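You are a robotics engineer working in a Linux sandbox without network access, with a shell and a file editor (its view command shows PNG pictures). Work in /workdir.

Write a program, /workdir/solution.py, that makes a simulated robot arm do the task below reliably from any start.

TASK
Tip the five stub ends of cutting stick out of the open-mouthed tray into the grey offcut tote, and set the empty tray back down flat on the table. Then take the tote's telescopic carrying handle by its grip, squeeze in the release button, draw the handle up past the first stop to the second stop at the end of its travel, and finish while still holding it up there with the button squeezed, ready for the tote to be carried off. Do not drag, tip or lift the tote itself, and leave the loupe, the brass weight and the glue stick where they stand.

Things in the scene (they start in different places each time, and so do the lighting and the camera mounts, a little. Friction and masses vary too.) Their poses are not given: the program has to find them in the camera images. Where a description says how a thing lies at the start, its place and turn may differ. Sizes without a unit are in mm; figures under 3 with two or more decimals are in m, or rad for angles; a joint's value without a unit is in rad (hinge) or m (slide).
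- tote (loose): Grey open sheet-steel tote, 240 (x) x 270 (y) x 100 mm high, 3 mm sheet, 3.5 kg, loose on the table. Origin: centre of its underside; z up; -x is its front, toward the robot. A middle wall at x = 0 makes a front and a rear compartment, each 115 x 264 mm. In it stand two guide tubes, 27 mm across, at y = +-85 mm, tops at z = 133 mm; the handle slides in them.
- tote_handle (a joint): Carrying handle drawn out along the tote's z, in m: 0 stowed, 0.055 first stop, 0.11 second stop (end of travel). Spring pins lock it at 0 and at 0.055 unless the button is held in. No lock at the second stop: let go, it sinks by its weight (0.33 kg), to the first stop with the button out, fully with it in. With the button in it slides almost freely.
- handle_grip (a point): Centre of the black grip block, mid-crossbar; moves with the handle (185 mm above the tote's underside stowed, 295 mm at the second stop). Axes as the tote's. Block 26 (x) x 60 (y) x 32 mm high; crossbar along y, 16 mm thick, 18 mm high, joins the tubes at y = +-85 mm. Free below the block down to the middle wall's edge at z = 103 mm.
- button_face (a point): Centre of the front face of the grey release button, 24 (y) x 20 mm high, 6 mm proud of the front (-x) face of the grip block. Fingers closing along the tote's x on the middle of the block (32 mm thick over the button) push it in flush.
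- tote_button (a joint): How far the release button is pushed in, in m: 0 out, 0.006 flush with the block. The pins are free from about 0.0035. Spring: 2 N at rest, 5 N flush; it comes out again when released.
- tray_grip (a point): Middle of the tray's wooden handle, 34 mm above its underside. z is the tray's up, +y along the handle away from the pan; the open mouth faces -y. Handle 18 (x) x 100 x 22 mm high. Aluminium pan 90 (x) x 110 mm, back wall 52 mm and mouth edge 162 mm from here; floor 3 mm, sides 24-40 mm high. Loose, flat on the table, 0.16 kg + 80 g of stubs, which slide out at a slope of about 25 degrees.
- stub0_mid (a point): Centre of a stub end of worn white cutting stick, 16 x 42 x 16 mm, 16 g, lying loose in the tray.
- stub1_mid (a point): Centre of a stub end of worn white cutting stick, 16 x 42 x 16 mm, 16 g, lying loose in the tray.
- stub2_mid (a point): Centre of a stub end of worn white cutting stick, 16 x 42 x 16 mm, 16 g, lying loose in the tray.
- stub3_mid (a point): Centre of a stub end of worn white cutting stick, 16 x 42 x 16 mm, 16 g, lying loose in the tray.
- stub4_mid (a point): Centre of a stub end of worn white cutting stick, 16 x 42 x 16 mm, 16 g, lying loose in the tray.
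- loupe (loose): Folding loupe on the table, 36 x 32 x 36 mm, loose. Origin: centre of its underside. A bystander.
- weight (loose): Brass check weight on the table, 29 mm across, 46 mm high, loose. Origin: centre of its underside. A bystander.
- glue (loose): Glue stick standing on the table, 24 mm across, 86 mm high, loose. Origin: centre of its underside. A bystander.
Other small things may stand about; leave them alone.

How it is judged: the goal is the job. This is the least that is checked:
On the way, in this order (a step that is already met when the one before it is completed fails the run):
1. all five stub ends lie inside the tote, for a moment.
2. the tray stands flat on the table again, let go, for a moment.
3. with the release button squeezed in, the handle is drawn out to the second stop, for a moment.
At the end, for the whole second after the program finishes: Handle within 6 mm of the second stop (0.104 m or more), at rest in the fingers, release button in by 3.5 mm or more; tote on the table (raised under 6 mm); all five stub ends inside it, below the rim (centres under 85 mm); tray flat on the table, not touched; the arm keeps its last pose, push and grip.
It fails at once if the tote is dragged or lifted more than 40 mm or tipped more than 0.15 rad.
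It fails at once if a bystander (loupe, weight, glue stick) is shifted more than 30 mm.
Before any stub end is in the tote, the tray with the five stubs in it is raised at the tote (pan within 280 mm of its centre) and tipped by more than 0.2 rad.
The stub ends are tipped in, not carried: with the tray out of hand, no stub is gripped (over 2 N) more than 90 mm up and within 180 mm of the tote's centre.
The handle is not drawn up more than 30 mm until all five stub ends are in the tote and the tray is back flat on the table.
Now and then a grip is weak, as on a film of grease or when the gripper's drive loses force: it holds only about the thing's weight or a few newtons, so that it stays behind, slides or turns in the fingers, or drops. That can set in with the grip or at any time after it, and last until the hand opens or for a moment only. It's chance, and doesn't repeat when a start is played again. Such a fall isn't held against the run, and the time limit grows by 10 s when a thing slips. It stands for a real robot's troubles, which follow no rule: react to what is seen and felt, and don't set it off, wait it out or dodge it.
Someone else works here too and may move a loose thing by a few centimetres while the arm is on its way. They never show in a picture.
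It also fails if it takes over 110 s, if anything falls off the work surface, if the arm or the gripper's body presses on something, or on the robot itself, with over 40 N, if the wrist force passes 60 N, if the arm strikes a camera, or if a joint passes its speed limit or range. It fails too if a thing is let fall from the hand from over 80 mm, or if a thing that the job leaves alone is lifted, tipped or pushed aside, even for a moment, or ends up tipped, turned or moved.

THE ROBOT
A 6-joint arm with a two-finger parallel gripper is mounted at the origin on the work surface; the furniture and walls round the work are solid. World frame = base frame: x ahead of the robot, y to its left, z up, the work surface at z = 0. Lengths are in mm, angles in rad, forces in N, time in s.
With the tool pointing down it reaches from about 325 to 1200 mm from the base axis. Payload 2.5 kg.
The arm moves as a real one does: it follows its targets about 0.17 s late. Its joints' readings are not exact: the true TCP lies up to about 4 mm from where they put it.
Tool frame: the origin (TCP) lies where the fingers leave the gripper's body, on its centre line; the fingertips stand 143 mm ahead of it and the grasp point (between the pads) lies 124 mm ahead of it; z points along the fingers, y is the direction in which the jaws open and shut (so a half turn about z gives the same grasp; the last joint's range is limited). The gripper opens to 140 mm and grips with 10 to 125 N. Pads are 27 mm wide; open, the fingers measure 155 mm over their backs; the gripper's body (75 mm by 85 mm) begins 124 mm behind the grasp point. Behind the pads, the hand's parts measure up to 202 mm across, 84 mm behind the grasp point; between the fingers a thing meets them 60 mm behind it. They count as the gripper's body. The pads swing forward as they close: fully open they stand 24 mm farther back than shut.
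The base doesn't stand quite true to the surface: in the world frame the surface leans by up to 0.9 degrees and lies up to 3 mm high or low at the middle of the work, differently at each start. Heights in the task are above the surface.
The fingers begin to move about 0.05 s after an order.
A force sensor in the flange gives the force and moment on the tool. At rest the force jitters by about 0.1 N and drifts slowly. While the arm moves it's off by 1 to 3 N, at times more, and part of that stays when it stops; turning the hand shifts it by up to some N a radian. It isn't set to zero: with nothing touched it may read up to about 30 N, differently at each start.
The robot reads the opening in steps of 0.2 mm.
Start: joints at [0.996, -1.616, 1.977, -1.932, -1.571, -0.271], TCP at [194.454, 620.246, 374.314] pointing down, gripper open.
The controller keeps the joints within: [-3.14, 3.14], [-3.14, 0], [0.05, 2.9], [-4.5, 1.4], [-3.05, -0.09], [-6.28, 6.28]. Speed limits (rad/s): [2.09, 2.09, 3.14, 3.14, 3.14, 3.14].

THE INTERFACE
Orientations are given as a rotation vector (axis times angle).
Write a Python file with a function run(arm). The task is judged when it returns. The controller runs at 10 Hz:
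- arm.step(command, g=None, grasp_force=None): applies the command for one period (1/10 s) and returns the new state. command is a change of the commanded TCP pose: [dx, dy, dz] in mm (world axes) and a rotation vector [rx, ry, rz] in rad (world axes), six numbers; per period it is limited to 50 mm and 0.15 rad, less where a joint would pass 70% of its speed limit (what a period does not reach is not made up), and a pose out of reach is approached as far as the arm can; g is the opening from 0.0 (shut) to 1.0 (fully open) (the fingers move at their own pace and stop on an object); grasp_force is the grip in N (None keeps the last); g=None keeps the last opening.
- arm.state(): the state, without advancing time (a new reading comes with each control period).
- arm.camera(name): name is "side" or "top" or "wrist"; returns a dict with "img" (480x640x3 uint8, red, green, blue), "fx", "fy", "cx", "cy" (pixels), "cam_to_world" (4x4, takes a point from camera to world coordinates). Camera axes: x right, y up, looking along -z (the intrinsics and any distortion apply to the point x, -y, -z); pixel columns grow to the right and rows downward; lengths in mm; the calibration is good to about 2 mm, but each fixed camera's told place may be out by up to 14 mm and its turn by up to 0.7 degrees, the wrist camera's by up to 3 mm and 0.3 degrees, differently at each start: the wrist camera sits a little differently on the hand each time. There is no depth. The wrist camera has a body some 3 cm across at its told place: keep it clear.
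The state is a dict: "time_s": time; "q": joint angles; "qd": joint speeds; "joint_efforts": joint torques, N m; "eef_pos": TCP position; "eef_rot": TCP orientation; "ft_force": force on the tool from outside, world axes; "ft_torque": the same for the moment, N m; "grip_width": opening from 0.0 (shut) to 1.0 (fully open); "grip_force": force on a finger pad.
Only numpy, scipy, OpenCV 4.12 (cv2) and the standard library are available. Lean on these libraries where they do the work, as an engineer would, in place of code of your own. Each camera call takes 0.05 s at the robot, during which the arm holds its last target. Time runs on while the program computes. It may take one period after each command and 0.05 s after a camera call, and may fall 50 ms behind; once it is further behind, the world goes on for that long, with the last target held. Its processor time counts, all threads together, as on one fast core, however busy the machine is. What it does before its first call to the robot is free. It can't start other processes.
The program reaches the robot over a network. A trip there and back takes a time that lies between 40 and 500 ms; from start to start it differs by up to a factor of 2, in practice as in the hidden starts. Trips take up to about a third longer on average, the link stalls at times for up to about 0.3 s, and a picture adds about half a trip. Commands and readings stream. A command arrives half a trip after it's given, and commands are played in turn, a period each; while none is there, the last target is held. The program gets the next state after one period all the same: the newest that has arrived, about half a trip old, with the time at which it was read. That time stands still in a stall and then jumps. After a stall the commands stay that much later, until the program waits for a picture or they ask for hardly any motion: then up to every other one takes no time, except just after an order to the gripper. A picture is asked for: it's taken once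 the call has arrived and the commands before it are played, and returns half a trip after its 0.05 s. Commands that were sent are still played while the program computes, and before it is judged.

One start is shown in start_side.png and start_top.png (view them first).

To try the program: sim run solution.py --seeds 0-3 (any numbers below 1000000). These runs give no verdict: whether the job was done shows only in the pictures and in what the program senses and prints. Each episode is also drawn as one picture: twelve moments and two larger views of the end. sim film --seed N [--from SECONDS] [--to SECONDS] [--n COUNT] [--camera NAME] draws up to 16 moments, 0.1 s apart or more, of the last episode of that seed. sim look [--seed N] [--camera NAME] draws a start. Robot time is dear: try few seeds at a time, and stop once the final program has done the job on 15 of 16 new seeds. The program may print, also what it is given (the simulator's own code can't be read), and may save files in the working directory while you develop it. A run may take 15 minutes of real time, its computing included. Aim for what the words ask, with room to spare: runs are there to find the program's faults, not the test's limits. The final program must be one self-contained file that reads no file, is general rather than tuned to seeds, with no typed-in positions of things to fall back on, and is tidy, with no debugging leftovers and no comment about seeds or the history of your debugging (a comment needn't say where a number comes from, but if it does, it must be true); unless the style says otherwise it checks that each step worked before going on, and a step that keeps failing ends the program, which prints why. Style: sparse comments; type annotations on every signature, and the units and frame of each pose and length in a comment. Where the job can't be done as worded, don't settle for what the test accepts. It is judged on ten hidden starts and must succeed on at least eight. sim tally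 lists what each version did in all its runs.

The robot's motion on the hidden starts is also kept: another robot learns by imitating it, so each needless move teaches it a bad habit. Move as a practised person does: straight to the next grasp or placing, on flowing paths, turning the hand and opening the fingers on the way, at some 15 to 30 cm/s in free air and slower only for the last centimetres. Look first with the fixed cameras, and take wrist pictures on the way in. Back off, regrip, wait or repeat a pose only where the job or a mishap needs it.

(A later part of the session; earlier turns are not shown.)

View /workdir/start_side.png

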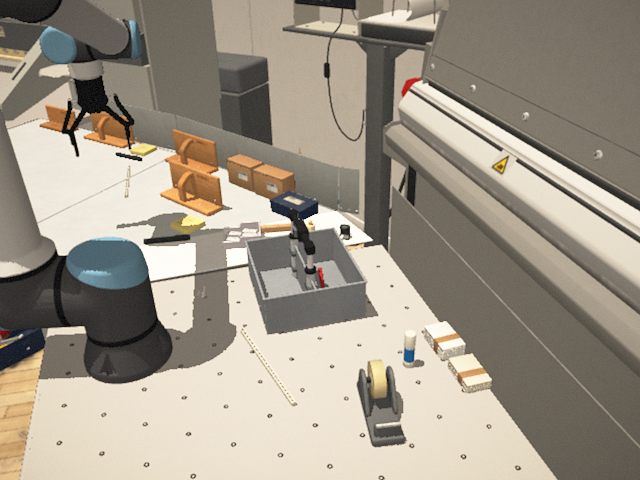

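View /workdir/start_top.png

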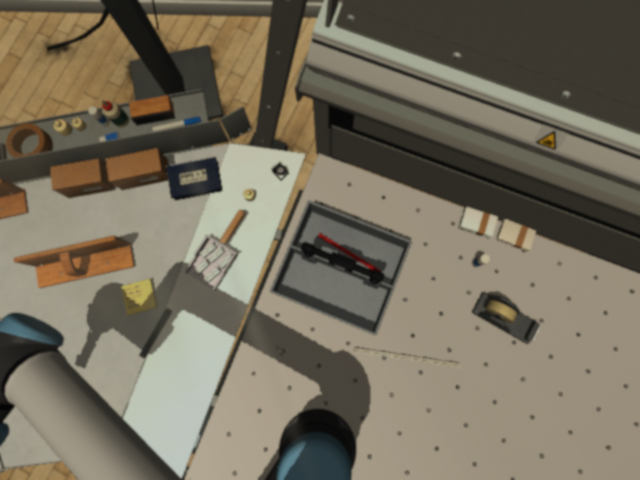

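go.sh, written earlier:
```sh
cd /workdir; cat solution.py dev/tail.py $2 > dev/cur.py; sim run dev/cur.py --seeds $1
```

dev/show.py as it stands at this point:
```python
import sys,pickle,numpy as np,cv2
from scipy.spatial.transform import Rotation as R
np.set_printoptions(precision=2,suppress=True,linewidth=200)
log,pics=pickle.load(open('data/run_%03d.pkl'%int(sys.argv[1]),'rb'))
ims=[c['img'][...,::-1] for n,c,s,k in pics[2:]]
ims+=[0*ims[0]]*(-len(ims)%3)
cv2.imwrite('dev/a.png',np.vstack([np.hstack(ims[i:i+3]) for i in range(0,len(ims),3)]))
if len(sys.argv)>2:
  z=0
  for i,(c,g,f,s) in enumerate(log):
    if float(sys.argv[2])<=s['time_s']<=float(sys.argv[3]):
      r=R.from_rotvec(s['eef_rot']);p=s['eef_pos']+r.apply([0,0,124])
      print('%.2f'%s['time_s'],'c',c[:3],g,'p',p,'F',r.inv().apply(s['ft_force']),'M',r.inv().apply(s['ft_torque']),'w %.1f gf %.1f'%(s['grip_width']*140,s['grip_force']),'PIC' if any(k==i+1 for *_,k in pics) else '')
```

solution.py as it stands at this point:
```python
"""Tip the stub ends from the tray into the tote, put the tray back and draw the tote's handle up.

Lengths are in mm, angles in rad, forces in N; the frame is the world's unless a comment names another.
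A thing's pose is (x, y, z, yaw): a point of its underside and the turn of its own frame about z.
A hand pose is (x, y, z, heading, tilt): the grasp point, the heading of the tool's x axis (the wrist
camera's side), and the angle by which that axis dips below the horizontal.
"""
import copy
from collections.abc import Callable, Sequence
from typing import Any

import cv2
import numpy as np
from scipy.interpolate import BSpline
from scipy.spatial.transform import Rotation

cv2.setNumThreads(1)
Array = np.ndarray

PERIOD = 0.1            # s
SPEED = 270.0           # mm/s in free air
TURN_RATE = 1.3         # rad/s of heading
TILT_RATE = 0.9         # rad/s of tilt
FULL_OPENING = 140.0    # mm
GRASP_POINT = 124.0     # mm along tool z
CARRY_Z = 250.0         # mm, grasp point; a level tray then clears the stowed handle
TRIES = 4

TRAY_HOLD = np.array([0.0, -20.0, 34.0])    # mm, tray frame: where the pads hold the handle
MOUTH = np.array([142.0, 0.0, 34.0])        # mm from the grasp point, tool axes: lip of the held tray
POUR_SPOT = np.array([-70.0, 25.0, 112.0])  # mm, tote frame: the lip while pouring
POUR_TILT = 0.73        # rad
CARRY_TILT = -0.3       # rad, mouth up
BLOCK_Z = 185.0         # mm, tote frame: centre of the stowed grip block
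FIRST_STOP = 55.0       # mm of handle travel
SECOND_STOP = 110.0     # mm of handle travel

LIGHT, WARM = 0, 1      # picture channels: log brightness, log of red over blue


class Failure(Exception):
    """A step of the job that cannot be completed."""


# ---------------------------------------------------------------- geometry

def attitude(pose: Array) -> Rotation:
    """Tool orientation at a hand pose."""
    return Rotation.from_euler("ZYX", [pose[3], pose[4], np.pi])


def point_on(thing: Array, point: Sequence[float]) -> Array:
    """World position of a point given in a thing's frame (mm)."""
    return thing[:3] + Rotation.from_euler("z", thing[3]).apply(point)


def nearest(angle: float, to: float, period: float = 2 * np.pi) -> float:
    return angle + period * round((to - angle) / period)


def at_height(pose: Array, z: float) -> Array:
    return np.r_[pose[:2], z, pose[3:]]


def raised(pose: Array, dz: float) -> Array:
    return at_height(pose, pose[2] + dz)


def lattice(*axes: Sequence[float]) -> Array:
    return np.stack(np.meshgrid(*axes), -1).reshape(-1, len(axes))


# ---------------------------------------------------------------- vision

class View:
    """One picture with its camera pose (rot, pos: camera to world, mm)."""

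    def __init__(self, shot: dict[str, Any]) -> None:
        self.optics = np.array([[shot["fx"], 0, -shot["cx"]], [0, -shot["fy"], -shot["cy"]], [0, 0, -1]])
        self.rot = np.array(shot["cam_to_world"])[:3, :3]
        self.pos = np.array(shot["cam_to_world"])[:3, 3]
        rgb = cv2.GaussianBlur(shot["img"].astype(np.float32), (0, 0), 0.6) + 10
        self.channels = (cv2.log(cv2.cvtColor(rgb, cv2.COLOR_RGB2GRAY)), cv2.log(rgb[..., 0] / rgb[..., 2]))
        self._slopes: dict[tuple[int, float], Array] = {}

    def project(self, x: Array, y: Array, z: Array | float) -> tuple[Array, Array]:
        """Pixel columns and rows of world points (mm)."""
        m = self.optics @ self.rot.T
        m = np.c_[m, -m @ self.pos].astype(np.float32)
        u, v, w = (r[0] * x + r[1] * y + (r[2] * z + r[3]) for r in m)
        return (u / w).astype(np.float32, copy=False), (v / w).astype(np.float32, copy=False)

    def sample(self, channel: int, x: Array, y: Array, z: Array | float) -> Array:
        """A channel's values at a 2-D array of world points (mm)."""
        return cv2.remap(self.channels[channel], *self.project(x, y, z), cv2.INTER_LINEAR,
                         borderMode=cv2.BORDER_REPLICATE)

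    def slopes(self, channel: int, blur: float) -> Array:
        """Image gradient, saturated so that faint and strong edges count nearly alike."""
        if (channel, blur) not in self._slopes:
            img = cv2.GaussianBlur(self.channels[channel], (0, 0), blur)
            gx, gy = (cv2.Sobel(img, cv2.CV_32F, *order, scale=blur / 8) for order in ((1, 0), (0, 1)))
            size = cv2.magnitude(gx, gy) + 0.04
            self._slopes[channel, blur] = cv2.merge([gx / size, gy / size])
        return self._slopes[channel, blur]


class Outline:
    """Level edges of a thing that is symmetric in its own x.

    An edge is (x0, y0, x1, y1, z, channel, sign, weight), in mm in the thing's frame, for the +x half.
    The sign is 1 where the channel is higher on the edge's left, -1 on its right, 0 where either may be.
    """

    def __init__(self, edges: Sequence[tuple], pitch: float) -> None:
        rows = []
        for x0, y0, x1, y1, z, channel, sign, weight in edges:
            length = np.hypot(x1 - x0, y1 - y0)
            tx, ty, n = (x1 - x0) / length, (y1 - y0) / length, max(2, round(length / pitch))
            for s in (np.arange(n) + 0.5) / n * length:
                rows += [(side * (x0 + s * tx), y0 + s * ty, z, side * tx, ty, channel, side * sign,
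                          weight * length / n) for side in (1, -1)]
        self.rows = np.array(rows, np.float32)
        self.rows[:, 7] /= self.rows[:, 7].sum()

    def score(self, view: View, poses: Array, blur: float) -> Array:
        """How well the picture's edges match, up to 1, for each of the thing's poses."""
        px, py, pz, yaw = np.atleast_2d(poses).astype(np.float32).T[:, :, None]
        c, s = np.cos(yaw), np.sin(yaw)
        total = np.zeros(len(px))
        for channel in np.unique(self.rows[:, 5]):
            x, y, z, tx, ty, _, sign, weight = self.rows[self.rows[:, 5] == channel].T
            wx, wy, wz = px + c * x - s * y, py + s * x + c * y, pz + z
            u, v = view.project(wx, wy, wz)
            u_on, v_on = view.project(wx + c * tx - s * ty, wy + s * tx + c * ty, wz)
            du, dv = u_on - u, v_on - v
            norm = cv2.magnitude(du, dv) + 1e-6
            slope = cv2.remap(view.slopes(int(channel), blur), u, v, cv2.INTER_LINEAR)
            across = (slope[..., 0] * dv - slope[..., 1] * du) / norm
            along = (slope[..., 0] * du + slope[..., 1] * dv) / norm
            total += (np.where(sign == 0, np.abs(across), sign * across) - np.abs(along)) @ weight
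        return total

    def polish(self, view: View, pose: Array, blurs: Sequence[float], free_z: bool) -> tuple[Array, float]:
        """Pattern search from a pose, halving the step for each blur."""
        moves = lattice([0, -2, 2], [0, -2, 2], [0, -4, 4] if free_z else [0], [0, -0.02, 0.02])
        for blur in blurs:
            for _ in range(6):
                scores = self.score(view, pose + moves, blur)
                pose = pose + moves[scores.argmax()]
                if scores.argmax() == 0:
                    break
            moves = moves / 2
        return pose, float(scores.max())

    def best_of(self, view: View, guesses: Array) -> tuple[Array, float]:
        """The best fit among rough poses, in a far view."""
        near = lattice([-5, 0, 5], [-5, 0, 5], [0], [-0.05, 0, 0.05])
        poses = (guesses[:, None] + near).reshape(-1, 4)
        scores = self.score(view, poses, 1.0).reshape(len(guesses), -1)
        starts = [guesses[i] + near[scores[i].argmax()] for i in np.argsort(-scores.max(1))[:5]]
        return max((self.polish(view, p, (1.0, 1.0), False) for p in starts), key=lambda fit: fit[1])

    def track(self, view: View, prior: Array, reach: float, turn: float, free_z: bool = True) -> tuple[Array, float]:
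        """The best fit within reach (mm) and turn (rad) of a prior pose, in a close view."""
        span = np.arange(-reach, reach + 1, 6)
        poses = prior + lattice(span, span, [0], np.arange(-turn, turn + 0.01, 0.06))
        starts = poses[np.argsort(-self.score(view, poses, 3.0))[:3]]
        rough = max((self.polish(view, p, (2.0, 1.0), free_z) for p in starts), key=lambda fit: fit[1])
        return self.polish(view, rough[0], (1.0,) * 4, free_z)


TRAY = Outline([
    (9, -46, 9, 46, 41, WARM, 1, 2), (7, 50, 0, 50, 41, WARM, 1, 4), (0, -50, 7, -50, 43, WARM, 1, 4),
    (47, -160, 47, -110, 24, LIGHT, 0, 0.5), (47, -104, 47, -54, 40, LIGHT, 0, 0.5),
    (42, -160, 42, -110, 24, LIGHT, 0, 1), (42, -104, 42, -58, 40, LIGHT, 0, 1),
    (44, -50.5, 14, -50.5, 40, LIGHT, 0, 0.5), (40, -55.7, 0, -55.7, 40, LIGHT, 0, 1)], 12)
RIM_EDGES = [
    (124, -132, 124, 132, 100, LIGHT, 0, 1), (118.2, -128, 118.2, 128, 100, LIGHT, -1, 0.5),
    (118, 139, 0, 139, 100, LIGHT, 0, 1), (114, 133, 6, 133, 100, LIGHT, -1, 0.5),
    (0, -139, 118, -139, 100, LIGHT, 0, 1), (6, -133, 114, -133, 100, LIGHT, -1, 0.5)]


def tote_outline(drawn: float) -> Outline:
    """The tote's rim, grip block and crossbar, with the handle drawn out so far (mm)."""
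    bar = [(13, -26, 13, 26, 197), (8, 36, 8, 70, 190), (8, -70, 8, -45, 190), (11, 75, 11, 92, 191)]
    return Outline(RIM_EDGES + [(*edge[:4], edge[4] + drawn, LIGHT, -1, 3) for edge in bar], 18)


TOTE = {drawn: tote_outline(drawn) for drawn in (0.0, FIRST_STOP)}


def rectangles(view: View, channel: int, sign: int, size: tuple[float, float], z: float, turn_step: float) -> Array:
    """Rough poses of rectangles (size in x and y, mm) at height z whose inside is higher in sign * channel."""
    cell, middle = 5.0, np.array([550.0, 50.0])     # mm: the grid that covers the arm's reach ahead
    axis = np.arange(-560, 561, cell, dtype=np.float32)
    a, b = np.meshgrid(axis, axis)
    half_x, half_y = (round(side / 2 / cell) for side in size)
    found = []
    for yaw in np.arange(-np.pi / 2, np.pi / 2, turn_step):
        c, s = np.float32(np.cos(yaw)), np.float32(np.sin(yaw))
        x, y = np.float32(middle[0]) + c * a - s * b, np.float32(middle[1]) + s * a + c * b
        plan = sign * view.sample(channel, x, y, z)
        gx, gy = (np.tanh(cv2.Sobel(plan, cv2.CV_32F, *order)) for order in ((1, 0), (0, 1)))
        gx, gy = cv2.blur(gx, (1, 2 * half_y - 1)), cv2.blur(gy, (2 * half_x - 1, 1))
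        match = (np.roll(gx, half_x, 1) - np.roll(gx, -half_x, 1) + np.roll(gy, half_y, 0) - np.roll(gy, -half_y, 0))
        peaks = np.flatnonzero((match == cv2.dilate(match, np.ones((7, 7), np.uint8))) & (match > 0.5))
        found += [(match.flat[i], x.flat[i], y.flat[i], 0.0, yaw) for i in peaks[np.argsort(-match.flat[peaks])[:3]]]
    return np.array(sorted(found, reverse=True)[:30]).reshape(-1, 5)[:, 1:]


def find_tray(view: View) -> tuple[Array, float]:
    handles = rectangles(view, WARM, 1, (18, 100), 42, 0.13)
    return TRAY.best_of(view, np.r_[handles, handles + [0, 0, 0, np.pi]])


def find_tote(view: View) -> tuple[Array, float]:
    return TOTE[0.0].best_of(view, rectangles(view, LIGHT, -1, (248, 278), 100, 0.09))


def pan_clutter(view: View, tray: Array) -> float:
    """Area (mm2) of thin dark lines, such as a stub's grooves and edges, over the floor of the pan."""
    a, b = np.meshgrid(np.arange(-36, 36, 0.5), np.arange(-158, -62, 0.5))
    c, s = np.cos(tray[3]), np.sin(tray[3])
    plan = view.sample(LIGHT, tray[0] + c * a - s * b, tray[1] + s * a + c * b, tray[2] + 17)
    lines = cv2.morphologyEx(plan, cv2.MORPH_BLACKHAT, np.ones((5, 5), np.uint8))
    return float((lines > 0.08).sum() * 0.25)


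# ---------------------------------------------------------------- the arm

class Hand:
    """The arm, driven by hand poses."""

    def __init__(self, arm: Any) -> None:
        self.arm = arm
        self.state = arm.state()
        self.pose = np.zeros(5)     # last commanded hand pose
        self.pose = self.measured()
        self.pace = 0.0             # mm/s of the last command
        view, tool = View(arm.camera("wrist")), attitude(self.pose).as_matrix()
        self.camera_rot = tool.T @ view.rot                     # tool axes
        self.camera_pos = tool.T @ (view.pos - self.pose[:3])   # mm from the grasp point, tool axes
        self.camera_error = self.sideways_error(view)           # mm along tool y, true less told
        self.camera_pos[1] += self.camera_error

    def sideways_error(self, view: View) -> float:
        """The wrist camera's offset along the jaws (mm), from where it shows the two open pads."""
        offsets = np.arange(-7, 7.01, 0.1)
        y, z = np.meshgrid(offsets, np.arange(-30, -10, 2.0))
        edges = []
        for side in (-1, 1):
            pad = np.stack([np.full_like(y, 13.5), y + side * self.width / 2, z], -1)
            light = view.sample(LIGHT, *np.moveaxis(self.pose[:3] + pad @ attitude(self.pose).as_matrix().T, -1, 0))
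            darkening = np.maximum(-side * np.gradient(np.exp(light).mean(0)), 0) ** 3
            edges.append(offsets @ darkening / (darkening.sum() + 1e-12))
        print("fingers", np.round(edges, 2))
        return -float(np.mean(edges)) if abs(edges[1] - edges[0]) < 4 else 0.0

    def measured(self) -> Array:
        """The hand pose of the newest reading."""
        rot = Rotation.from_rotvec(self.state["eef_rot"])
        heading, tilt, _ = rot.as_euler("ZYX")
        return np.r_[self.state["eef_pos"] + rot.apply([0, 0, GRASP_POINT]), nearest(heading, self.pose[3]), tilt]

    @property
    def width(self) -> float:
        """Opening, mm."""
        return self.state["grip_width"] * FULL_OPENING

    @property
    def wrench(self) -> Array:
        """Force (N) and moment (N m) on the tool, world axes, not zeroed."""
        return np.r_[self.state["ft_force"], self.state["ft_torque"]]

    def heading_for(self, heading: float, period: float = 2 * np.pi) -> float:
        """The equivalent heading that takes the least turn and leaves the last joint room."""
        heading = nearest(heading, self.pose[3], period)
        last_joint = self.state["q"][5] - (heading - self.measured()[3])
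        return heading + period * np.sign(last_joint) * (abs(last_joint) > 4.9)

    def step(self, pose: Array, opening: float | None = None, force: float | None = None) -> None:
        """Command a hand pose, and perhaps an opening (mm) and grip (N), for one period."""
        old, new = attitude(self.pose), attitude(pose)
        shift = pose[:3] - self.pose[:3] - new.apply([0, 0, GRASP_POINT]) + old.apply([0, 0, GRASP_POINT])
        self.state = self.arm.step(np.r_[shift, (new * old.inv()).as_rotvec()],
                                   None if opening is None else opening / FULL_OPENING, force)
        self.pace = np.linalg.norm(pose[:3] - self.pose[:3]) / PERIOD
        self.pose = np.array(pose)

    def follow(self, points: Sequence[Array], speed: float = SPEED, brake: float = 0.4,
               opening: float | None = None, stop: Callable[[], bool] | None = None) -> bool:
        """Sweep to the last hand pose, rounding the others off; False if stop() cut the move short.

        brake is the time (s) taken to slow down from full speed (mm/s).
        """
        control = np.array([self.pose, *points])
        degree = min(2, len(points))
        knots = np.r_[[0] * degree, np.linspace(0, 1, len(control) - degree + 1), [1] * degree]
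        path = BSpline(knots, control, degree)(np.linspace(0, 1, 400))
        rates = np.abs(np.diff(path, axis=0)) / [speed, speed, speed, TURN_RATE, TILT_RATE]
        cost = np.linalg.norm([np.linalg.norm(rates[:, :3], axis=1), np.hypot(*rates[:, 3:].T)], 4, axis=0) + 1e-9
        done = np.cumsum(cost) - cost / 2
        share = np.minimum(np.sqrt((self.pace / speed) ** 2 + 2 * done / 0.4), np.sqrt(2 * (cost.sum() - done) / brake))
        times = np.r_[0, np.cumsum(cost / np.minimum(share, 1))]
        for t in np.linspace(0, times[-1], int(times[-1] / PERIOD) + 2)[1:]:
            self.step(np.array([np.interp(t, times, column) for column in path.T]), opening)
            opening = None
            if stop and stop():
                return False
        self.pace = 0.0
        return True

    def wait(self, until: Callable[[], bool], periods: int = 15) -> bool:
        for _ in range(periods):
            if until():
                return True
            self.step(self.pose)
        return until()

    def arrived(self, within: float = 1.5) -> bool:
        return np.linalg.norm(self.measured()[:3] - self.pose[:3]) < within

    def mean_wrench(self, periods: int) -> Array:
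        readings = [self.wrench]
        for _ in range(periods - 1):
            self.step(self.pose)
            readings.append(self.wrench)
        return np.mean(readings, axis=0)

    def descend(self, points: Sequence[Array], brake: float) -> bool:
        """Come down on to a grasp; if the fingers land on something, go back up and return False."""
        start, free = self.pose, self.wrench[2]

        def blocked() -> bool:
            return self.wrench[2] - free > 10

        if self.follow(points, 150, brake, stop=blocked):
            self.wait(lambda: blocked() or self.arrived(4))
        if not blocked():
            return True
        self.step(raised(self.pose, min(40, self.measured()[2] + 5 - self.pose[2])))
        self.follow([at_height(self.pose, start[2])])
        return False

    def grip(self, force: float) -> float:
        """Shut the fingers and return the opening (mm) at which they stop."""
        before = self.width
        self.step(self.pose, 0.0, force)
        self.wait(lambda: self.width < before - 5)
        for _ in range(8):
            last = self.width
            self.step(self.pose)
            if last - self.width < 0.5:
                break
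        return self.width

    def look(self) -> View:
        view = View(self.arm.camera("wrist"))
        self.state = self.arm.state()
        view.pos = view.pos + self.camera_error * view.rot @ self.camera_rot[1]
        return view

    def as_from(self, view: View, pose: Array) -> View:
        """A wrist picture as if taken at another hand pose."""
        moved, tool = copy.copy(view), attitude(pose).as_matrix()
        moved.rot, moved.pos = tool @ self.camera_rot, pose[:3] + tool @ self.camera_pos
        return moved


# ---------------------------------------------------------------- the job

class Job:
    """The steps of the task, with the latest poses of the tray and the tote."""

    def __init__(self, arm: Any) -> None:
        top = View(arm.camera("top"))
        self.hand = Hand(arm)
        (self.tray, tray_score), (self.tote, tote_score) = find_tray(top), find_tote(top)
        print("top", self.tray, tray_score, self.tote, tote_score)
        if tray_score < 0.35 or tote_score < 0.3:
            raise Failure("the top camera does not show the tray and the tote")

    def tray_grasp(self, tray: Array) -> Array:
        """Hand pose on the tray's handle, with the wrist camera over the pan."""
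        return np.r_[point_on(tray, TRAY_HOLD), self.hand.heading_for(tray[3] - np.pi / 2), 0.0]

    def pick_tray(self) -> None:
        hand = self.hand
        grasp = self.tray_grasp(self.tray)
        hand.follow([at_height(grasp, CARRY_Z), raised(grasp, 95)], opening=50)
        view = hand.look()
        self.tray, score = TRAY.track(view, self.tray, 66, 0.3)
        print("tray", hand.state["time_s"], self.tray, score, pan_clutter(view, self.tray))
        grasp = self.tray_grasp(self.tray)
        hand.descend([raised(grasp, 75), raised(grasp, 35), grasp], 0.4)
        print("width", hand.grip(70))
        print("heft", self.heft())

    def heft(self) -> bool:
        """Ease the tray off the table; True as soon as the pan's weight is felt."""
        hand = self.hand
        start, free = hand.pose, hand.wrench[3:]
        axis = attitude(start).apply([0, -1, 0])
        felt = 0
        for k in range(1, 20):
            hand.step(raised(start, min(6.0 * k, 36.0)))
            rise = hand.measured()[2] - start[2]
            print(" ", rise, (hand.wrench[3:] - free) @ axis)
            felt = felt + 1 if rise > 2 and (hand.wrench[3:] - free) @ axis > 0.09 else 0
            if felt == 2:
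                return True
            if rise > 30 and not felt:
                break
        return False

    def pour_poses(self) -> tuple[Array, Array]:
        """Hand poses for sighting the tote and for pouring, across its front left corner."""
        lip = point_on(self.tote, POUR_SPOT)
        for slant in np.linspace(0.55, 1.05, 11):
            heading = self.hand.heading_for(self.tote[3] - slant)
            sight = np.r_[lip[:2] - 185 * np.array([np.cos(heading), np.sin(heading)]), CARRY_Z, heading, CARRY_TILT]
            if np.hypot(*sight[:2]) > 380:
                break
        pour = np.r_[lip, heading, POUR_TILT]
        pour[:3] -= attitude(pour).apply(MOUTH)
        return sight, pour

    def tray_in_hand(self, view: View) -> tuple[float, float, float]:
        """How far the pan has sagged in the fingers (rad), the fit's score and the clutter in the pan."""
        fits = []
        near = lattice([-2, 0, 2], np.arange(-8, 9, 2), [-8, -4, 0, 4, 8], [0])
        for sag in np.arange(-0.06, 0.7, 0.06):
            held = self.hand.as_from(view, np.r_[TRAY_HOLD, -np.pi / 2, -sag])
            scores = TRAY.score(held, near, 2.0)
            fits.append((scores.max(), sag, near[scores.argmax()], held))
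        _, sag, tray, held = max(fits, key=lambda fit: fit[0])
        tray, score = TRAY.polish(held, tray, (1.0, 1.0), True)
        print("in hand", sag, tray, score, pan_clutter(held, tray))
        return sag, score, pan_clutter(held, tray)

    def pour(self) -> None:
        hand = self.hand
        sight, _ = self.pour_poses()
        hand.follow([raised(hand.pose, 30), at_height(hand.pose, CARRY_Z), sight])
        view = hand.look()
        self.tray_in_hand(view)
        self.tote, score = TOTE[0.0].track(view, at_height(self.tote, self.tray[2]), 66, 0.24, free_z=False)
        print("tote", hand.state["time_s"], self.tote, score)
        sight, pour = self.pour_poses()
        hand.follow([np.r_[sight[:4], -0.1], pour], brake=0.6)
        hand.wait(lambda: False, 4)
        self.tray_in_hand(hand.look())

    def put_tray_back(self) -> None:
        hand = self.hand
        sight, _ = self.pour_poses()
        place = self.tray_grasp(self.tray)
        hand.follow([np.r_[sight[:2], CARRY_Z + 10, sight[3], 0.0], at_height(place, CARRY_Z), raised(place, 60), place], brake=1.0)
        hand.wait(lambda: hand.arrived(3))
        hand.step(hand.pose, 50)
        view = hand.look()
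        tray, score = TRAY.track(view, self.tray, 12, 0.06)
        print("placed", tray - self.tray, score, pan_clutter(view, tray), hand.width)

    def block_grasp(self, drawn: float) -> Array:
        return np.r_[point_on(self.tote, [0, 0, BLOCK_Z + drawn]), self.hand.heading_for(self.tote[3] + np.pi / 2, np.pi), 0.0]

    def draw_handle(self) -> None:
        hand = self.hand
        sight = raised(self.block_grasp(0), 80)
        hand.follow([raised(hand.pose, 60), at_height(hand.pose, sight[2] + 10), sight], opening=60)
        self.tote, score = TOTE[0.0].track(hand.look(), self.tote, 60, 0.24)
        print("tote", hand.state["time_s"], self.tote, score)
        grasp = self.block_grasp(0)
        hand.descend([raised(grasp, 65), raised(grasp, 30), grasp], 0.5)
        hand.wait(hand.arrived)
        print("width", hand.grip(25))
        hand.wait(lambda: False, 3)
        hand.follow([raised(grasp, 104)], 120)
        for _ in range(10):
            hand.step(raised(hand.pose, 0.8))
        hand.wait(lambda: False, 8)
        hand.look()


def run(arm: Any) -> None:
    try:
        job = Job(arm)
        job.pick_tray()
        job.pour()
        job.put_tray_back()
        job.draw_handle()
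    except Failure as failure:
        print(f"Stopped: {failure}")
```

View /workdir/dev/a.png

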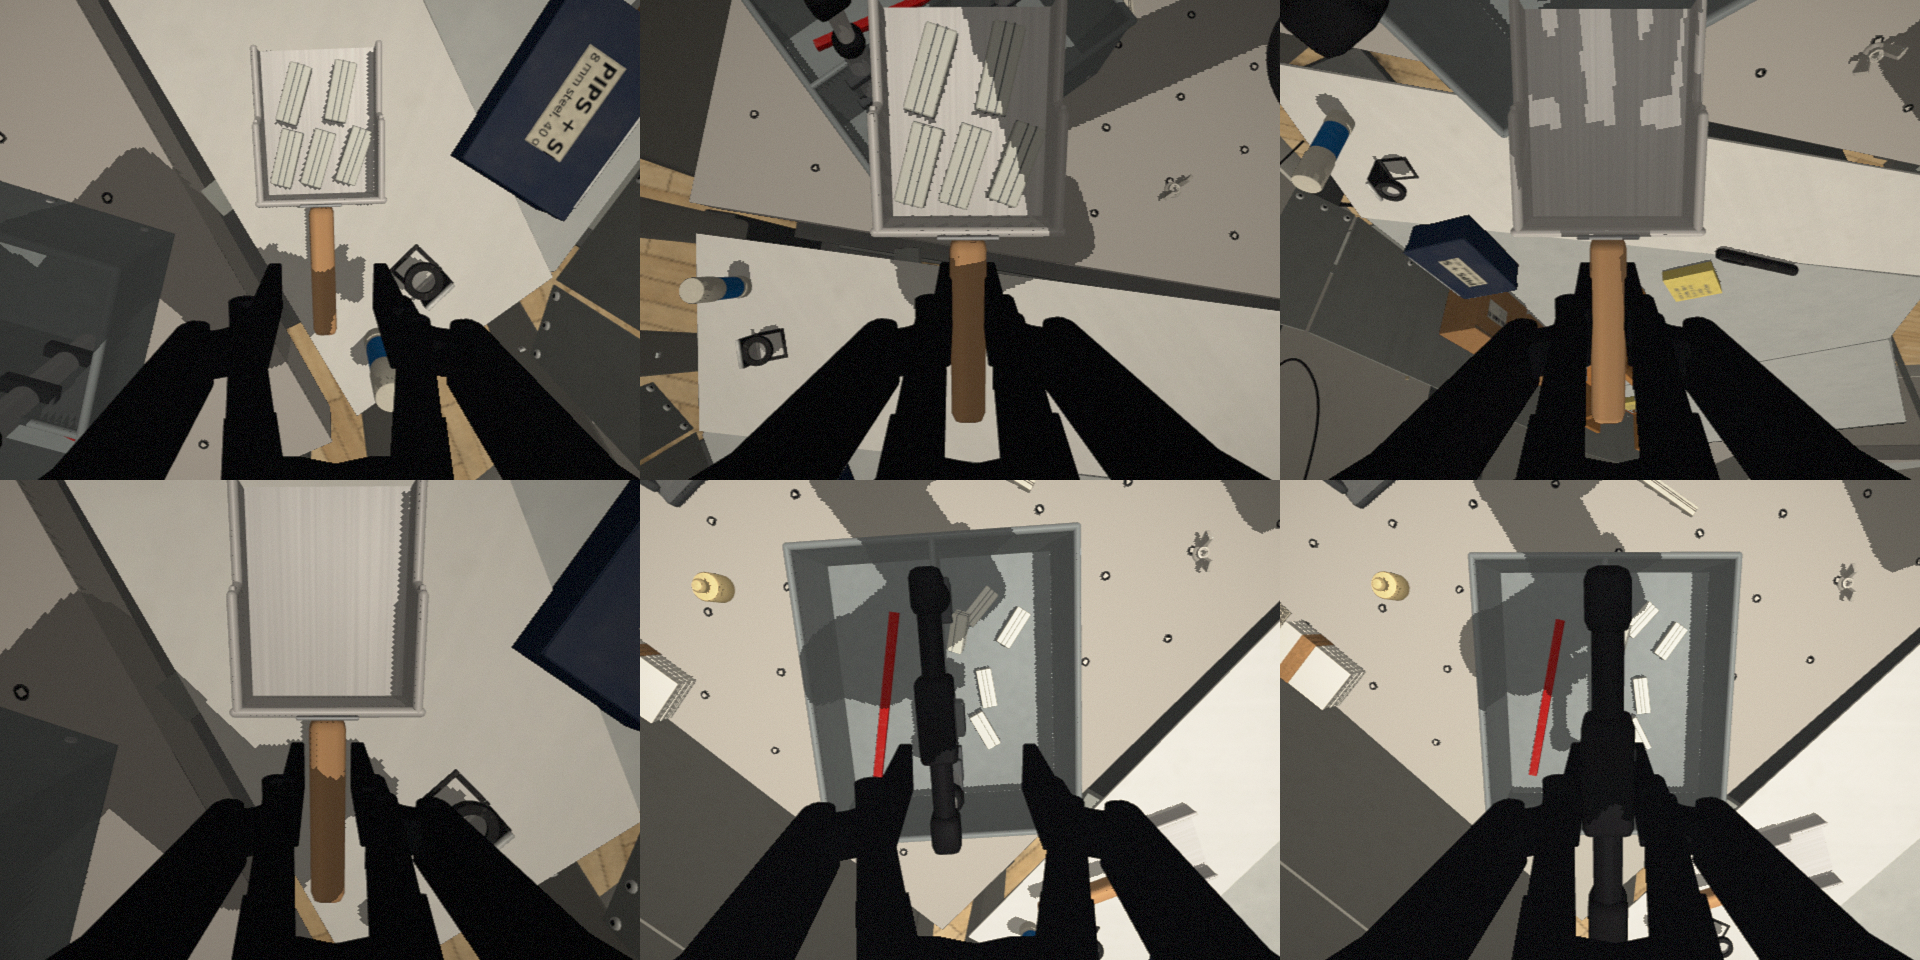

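```bash
cd /workdir; python3 - <<'E'
s=open('solution.py').read()
def rep(a,b):
    global s
    assert s.count(a)==1,a
    s=s.replace(a,b)
rep('''y, z = np.meshgrid(offsets, np.arange(-30, -10, 2.0))''','''y, x = np.meshgrid(offsets, np.arange(-8, 11, 2.0))''')
rep('''pad = np.stack([np.full_like(y, 13.5), y + side * self.width / 2, z], -1)''','''pad = np.stack([x, y + side * self.width / 2, np.full_like(y, -5.0)], -1)''')
rep('''    def heading_for(self, heading: float, period: float = 2 * np.pi) -> float:
        """The equivalent heading that takes the least turn and leaves the last joint room."""
        heading = nearest(heading, self.pose[3], period)
        last_joint = self.state["q"][5] - (heading - self.measured()[3])
        return heading + period * np.sign(last_joint) * (abs(last_joint) > 4.9)
''','''    def level_pose(self, point: Array, heading: float, period: float = 2 * np.pi) -> Array:
        """Upright hand pose at a point (mm), at the equivalent heading nearest in the last joint's range."""
        now, heading = self.measured(), nearest(heading, self.pose[3], period)
        swing = np.arctan2(point[1], point[0]) - np.arctan2(now[1], now[0])
        last_joint = self.state["q"][5] + swing - (heading - now[3])
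        return np.r_[point, heading + period * np.sign(last_joint) * (abs(last_joint) > 6.0), 0.0]
''')
rep('''        self._slopes: dict[tuple[int, float], Array] = {}
''','''        self._slopes: dict[tuple[int, float], Array] = {}

    def without(self, hidden: Array) -> "View":
        """The same picture with no edges where the mask is set."""
        masked = copy.copy(self)
        masked._slopes = {(LIGHT, blur): self.slopes(LIGHT, blur) * (hidden == 0)[..., None] for blur in (1.0, 2.0, 3.0)}
        return masked
''')
rep('''(40, -55.7, 0, -55.7, 40, LIGHT, 0, 1)], 12)''','''(40, -55.7, 0, -55.7, 40, LIGHT, 0, 1),
    (0, -162, 40, -162, 3, LIGHT, 0, 1)], 12)''')
i=s.index("    def tray_grasp(")
s=s[:i]+'''    def tray_grasp(self, tray: Array) -> Array:
        """Hand pose on the tray's handle, with the wrist camera over the pan."""
        return self.hand.level_pose(point_on(tray, TRAY_HOLD), tray[3] - np.pi / 2)

    def pick_tray(self) -> None:
        hand = self.hand
        grasp = self.tray_grasp(self.tray)
        hand.follow([at_height(grasp, CARRY_Z), raised(grasp, 95)], opening=50)
        for _ in range(TRIES):
            view = hand.look()
            tray, score = TRAY.track(view, at_height(self.tray, 0.0), 66, 0.3)
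            print("tray", hand.state["time_s"], tray, score, pan_clutter(view, tray))
            if score < 0.35:
                raise Failure("the wrist camera does not show the tray")
            self.tray = at_height(tray, np.clip(0.7 * tray[2], -6, 6))
            grasp = self.tray_grasp(self.tray)
            if hand.descend([raised(grasp, 75), raised(grasp, 35), grasp], 0.4):
                free = hand.wrench
                if 12 < hand.grip(70) < 21 and self.heft(free):
                    return
                print("The tray did not come up with the hand; gripping it again.")
                hand.follow([grasp], 100)
                hand.release(50)
                hand.follow([raised(grasp, 95)])
        raise Failure("the tray could not be picked up")

    def heft(self, free: Array) -> bool:
        """Ease the tray off the table; True as soon as the pan's moment shows against the free hand's wrench."""
        hand = self.hand
        start, axis, felt = hand.pose, attitude(hand.pose).apply([0, -1, 0]), 0
        for k in range(1, 20):
            hand.step(raised(start, min(5.0 * k, 35.0)))
            rise, moment = hand.measured()[2] - start[2], (hand.wrench - free)[3:] @ axis
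            if rise > 1: print(" heft %.1f %.3f" % (rise, moment))
            felt = felt + 1 if rise > 1.5 and 0.1 < moment < 0.35 else 0
            if felt == 2:
                return True
            if rise > 25 and not felt:
                break
        return False

    def pour_poses(self) -> tuple[Array, Array]:
        """Hand poses for sighting the tote and for pouring, across its front left corner."""
        lip = point_on(self.tote, POUR_SPOT)
        for slant in np.linspace(0.55, 1.05, 11):
            heading = self.tote[3] - slant
            spot = lip[:2] - 125 * np.array([np.cos(heading), np.sin(heading)])
            if np.hypot(*spot) > 380:
                break
        sight = self.hand.level_pose(np.r_[spot, CARRY_Z], heading) + [0, 0, 0, 0, CARRY_TILT]
        pour = np.r_[lip, sight[3], POUR_TILT]
        pour[:3] -= attitude(pour).apply(MOUTH)
        return sight, pour

    def tray_in_hand(self, view: View) -> tuple[float, float, float]:
        """How far the pan has sagged in the fingers (rad), the fit's score and the clutter in the pan."""
        fits = []
        near = lattice([0], np.arange(-6, 7, 1.5), np.arange(-9, 10, 3), [0])
        for sag in np.arange(-0.08, 0.7, 0.04):
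            held = self.hand.as_from(view, np.r_[TRAY_HOLD, -np.pi / 2, -sag])
            scores = TRAY.score(held, near, 1.0)
            fits.append((scores.max(), sag, near[scores.argmax()], held))
        score, sag, tray, held = max(fits, key=lambda fit: fit[0])
        print("in hand", sag, tray, score, pan_clutter(held, tray))
        return sag, score, pan_clutter(held, tray)

    def past_tray(self, view: View) -> View:
        """A wrist picture without the held tray and the fingers."""
        held = self.hand.as_from(view, np.r_[TRAY_HOLD, -np.pi / 2, 0.0])
        hidden = np.zeros(view.channels[LIGHT].shape, np.uint8)
        for box in (lattice([-51, 51], [-168, -46], [0, 40]), lattice([-120, 120], [-25, 60], [40, 60])):
            corners = np.stack(held.project(*box.T), -1).astype(np.int32)
            cv2.fillConvexPoly(hidden, cv2.convexHull(corners), 1)
        return view.without(hidden)

    def pour(self) -> None:
        hand = self.hand
        sight, _ = self.pour_poses()
        hand.follow([at_height(hand.pose, 110), at_height(hand.pose, CARRY_Z), sight])
        view = hand.look()
        self.tray_in_hand(view)
        self.tote, score = TOTE[0.0].track(self.past_tray(view), at_height(self.tote, self.tray[2]), 66, 0.24, free_z=False)
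        print("tote", hand.state["time_s"], self.tote, score)
        sight, pour = self.pour_poses()
        hand.follow([np.r_[sight[:4], -0.1], pour], brake=0.6)
        hand.pause(3)
        self.tray_in_hand(hand.look())

    def put_tray_back(self) -> None:
        hand = self.hand
        clear = np.r_[self.pour_poses()[0][:2], CARRY_Z + 5, hand.pose[3], -0.1]
        place = self.tray_grasp(self.tray)
        hand.follow([clear, at_height(place, CARRY_Z), at_height(place, 110), place], brake=0.8)
        hand.wait(lambda: hand.arrived(4))
        hand.step(hand.pose, 50)
        view = hand.look()
        tray, score = TRAY.track(view, self.tray, 12, 0.06)
        print("placed", tray - self.tray, score, pan_clutter(view, tray), hand.width)

    def block_grasp(self, drawn: float) -> Array:
        return self.hand.level_pose(point_on(self.tote, [0, 0, BLOCK_Z + drawn]), self.tote[3] + np.pi / 2, np.pi)

    def draw_handle(self) -> None:
        hand = self.hand
        sight = raised(self.block_grasp(0), 80)
        hand.follow([at_height(hand.pose, 80), at_height(hand.pose, sight[2] + 10), sight], opening=60)
        for _ in range(TRIES):
            view = hand.look()
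            heights = [drawn for drawn in TOTE if self.tote[2] + BLOCK_Z + drawn + 60 < hand.pose[2]]
            fits = {drawn: TOTE[drawn].track(view, self.tote, 60, 0.24) for drawn in heights}
            drawn = max(fits, key=lambda height: fits[height][1])
            self.tote, score = fits[drawn]
            print("tote", hand.state["time_s"], fits)
            if score < 0.3:
                raise Failure("the wrist camera does not show the tote")
            grasp = self.block_grasp(drawn)
            if hand.descend([raised(grasp, 65), raised(grasp, 30), grasp], 0.5):
                hand.wait(hand.arrived)
                free = hand.wrench
                hand.grip(25)
                if self.squeezed() and self.pull(SECOND_STOP - drawn, free):
                    return
                print("The handle did not reach the second stop in the fingers; gripping it again.")
                hand.release(60)
                hand.follow([raised(self.block_grasp(FIRST_STOP), 80)])
        raise Failure("the handle could not be drawn to the second stop")

    def squeezed(self) -> bool:
        """Whether the fingers are on the grip block with the button in."""
        return 22.0 < self.hand.width < 27.5

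    def pull(self, travel: float, free: Array) -> bool:
        """Draw the gripped handle up by the travel it has left (mm), until it bears lightly on the end stop."""
        hand = self.hand
        start = hand.pose

        def load() -> float:
            return free[2] - hand.wrench[2]

        def wrong() -> bool:
            return load() > 20 or not self.squeezed()

        if not hand.follow([raised(start, travel + 0.8)], 130, 0.7, stop=wrong):
            hand.follow([at_height(start, hand.measured()[2])])
            return False
        hand.wait(lambda: load() > 7.5 or hand.arrived(0.5))
        while load() < 7.5 and not wrong() and hand.pose[2] - start[2] < travel + 12:
            hand.step(raised(hand.pose, 0.3))
        hand.pause(3)
        print("end", hand.measured() - start, hand.pose - start, hand.wrench - free, hand.width)
        return self.squeezed() and load() > 6.5


def run(arm: Any) -> None:
    try:
        job = Job(arm)
        job.pick_tray()
        job.pour()
        job.put_tray_back()
        job.draw_handle()
    except Failure as failure:
        print(f"Stopped: {failure}")
'''
rep('''    def mean_wrench(self, periods: int) -> Array:
        readings = [self.wrench]
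        for _ in range(periods - 1):
            self.step(self.pose)
            readings.append(self.wrench)
        return np.mean(readings, axis=0)
''','''    def pause(self, periods: int) -> None:
        for _ in range(periods):
            self.step(self.pose)
''')
rep('''    def look(self)''','''    def release(self, opening: float) -> None:
        """Open the fingers (mm) once the hand has come to rest."""
        self.wait(lambda: self.arrived(4))
        self.step(self.pose, opening)
        self.pause(2)

    def look(self)''')
open('solution.py','w').write(s)
E
sh dev/go.sh 0-5
cat > dev/sheet.py <<'E'
import sys,pickle,numpy as np,cv2
idx=int(sys.argv[1]);ims=[]
for k in sys.argv[2:]:
    log,pics=pickle.load(open('data/run_%03d.pkl'%int(k),'rb'))
    im=pics[min(idx,len(pics)-1)][1]['img'][...,::-1].copy();cv2.putText(im,k,(5,470),0,1,(0,255,0),2);ims.append(im)
ims+=[0*ims[0]]*(-len(ims)%3)
cv2.imwrite('dev/a.png',np.vstack([np.hstack(ims[i:i+3]) for i in range(0,len(ims),3)]))
E
python3 dev/sheet.py 3 1 2 3 4 5 6
```

View /workdir/dev/a.png

```text
seed 0: ran (26.32 s, 0.23 s of it while the program computed)
  peaks (forces smoothed over 0.04 s; joint_speed as a share of its limit): {'wrist_N': 10.38, 'joint_speed': 0.48}
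  printed:
    fingers [0.26 2.  ]
    top [641.52 140.52   0.     3.9 ] 0.5918926894664764 [461.9  -96.45   0.    -1.13] 0.7044248580932617
    tray 4.2583 [636.02 142.27   7.     3.92] 0.6659342646598816 1371.75
     heft 1.6 0.135
     heft 6.0 0.192
    in hand -0.04 [ 0.  0. -3.  0.] 0.6233116388320923 1446.25
    tote 10.0833 [462.4  -90.7    4.9   -1.13] 0.19085411727428436
    in hand -0.04 [ 0.   1.5 -6.   0. ] 0.47247493267059326 12.0
    placed [0.  0.  2.5 0. ] 0.6394936144351959 105.0 49.99699999999999
    tote 19.95 {0.0: (array([463.9 , -93.2 ,   4.9 ,  -1.12]), 0.6046755313873291)}
    end [ -0.29  -0.23 110.31  -0.    -0.  ] [  0.    0.  110.8   0.    0. ] [ 0.49 -6.95 -8.43 -2.23 -0.21 -0.17] 25.257999999999996
    saved 2
seed 1: ran (24.98 s, 0.14 s of it while the program computed)
  peaks (forces smoothed over 0.04 s; joint_speed as a share of its limit): {'wrist_N': 10.91, 'joint_speed': 0.5}
  printed:
    fingers [-2.36 -0.94]
    top [505.26 299.88   0.    -0.66] 0.5619098842144012 [486.71 -42.06   0.    -0.51] 0.5677136182785034
    tray 4.2333 [517.51 284.38   4.    -0.67] 0.6596817672252655 901.5
     heft 1.4 0.141
     heft 5.7 0.175
     heft 9.6 0.167
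    in hand 0.0 [0. 0. 0. 0.] 0.6176990866661072 1062.75
    tote 9.5667 [499.96 -54.31   2.8   -0.53] 0.16927005350589752
    in hand -0.04 [ 0.   1.5 -9.   0. ] 0.6119422614574432 44.25
    placed [ 0.25 -0.5   0.   -0.01] 0.6565791666507721 110.25 49.99699999999999
    tote 18.85 {0.0: (array([500.96, -54.06,   2.3 ,  -0.53]), 0.6223304271697998)}
    end [ -0.04   0.12 110.3    0.     0.  ] [  0.    0.  110.8   0.    0. ] [ 5.83 -0.43 -8.26 -0.3  -2.03  0.02] 25.257999999999996
    saved 3
seed 2: ran (26.5 s, 0.14 s of it while the program computed)
  peaks (forces smoothed over 0.04 s; joint_speed as a share of its limit): {'wrist_N': 20.9, 'joint_speed': 0.35}
  printed:
    fingers [0.72 1.54]
    top [431.24 256.48   0.     1.74] 0.571386069059372 [ 508.93 -179.93    0.     -0.67] 0.5794141292572021
    tray 3.5583 [419.99 253.73   2.5    1.74] 0.6836052536964417 833.25
     heft 1.6 0.196
     heft 3.9 0.173
    in hand 0.0 [0. 0. 3. 0.] 0.6582030653953552 1439.5
    tote 8.9667 [ 502.18 -181.68    1.75   -0.69] 0.1373768448829651
    in hand -0.04 [ 0.   1.5 -6.   0. ] 0.6473419666290283 10.75
    placed [-0.25 -0.5   0.    0.  ] 0.642969161272049 10.0 49.99699999999999
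    tote 18.875 {0.0: (array([ 502.43, -185.18,   -1.75,   -0.66]), 0.6018970012664795)}
    end [ -0.54   0.29 110.48  -0.     0.  ] [  0.    0.  112.3   0.    0. ] [  2.27  -4.22 -16.37  -1.3   -1.08  -0.01] 25.257999999999996
    saved 4
seed 3: ran (27.21 s, 0.22 s of it while the program computed)
  peaks (forces smoothed over 0.04 s; joint_speed as a share of its limit): {'wrist_N': 26.14, 'joint_speed': 0.53}
  printed:
    fingers [-0.62  1.49]
    top [528.23 277.88   0.    -0.7 ] 0.5763763636350632 [ 483.09 -121.03    0.     -0.24] 0.6371035575866699
    tray 4.2917 [531.48 290.63  -1.    -0.69] 0.5930288434028625 530.0
     heft 2.1 0.180
     heft 5.3 0.189
    in hand -0.04 [ 0.  0. -6.  0.] 0.6681756973266602 1196.5
    tote 9.6667 [ 487.59 -111.03   -0.7    -0.25] 0.18437618017196655
    in hand 0.0 [ 0.  0. -3.  0.] 0.5757018625736237 111.25
    placed [-0.5 -0.5 -1.  -0. ] 0.5609284937381744 12.5 49.99699999999999
    tote 19.4833 {0.0: (array([ 487.34, -110.78,    5.3 ,   -0.25]), 0.518080472946167)}
    end [ -0.77   0.27 110.63  -0.     0.  ] [  0.    0.  112.9   0.    0. ] [  1.28  -4.08 -20.99  -1.63  -1.29  -0.11] 25.084999999999997
    saved 1
seed 4: ran (24.42 s, 0.18 s of it while the program computed)
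  peaks (forces smoothed over 0.04 s; joint_speed as a share of its limit): {'wrist_N': 11.56, 'joint_speed': 0.39}
  printed:
    fingers [0.71 0.23]
    top [394.02 196.98   0.     2.16] 0.5093751549720764 [ 504.99 -100.49    0.     -0.57] 0.58143150806427
    tray 3.4417 [403.52 195.98   1.     2.22] 0.6406000256538391 950.5
     heft 1.2 0.199
     heft 3.9 0.163
     heft 9.2 0.162
    in hand -0.04 [ 0.   1.5 -6.   0. ] 0.6286379396915436 1118.0
    tote 8.8667 [ 524.99 -106.99    0.7    -0.56] 0.15605124831199646
    in hand -0.04 [ 0.   1.5 -6.   0. ] 0.6324314177036285 123.75
    placed [ 0.25 -0.25  1.5   0.  ] 0.6228040754795074 0.0 49.650999999999996
    tote 18.2583 {0.0: (array([ 521.99, -105.49,    2.7 ,   -0.55]), 0.5709107518196106)}
    end [  0.04   0.4  110.33   0.    -0.  ] [  0.    0.  110.8   0.    0. ] [ 6.73  3.1  -7.52  1.02 -2.21 -0.26] 25.257999999999996
    saved 6
seed 5: ran (24.08 s, 0.15 s of it while the program computed)
  peaks (forces smoothed over 0.04 s; joint_speed as a share of its limit): {'wrist_N': 13.69, 'joint_speed': 0.5}
  printed:
    fingers [1.09 1.43]
    top [583.56 219.54   0.     4.48] 0.555221825838089 [513.92 -77.1    0.    -0.83] 0.49006491899490356
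    tray 3.8667 [587.31 224.29   1.     4.49] 0.6731868982315063 1041.75
     heft 2.1 0.144
     heft 6.5 0.158
    in hand -0.04 [ 0.  0. -6.  0.] 0.6850523948669434 1115.5
    tote 9.0833 [525.42 -73.85   0.7   -0.83] 0.17122730612754822
    in hand 0.0 [0. 0. 0. 0.] 0.6486712694168091 6.5
    placed [ 0.  -0.5  2.  -0. ] 0.6377585232257843 24.5 49.99699999999999
    tote 18.275 {0.0: (array([523.42, -74.6 ,  -2.8 ,  -0.83]), 0.6156481504440308)}
    end [ -0.19  -0.21 110.35  -0.    -0.  ] [  0.    0.  110.8   0.    0. ] [ 2.18 -6.13 -8.   -1.77 -0.75  0.07] 25.257999999999996
    saved 5
seed 0 drawn, picture: /workdir/pics/film_10_0.png
seed 1 drawn, picture: /workdir/pics/film_10_1.png
seed 2 drawn, picture: /workdir/pics/film_10_2.png
seed 3 drawn, picture: /workdir/pics/film_10_3.png
seed 4 drawn, picture: /workdir/pics/film_10_4.png
seed 5 drawn, picture: /workdir/pics/film_10_5.png
6 run
```

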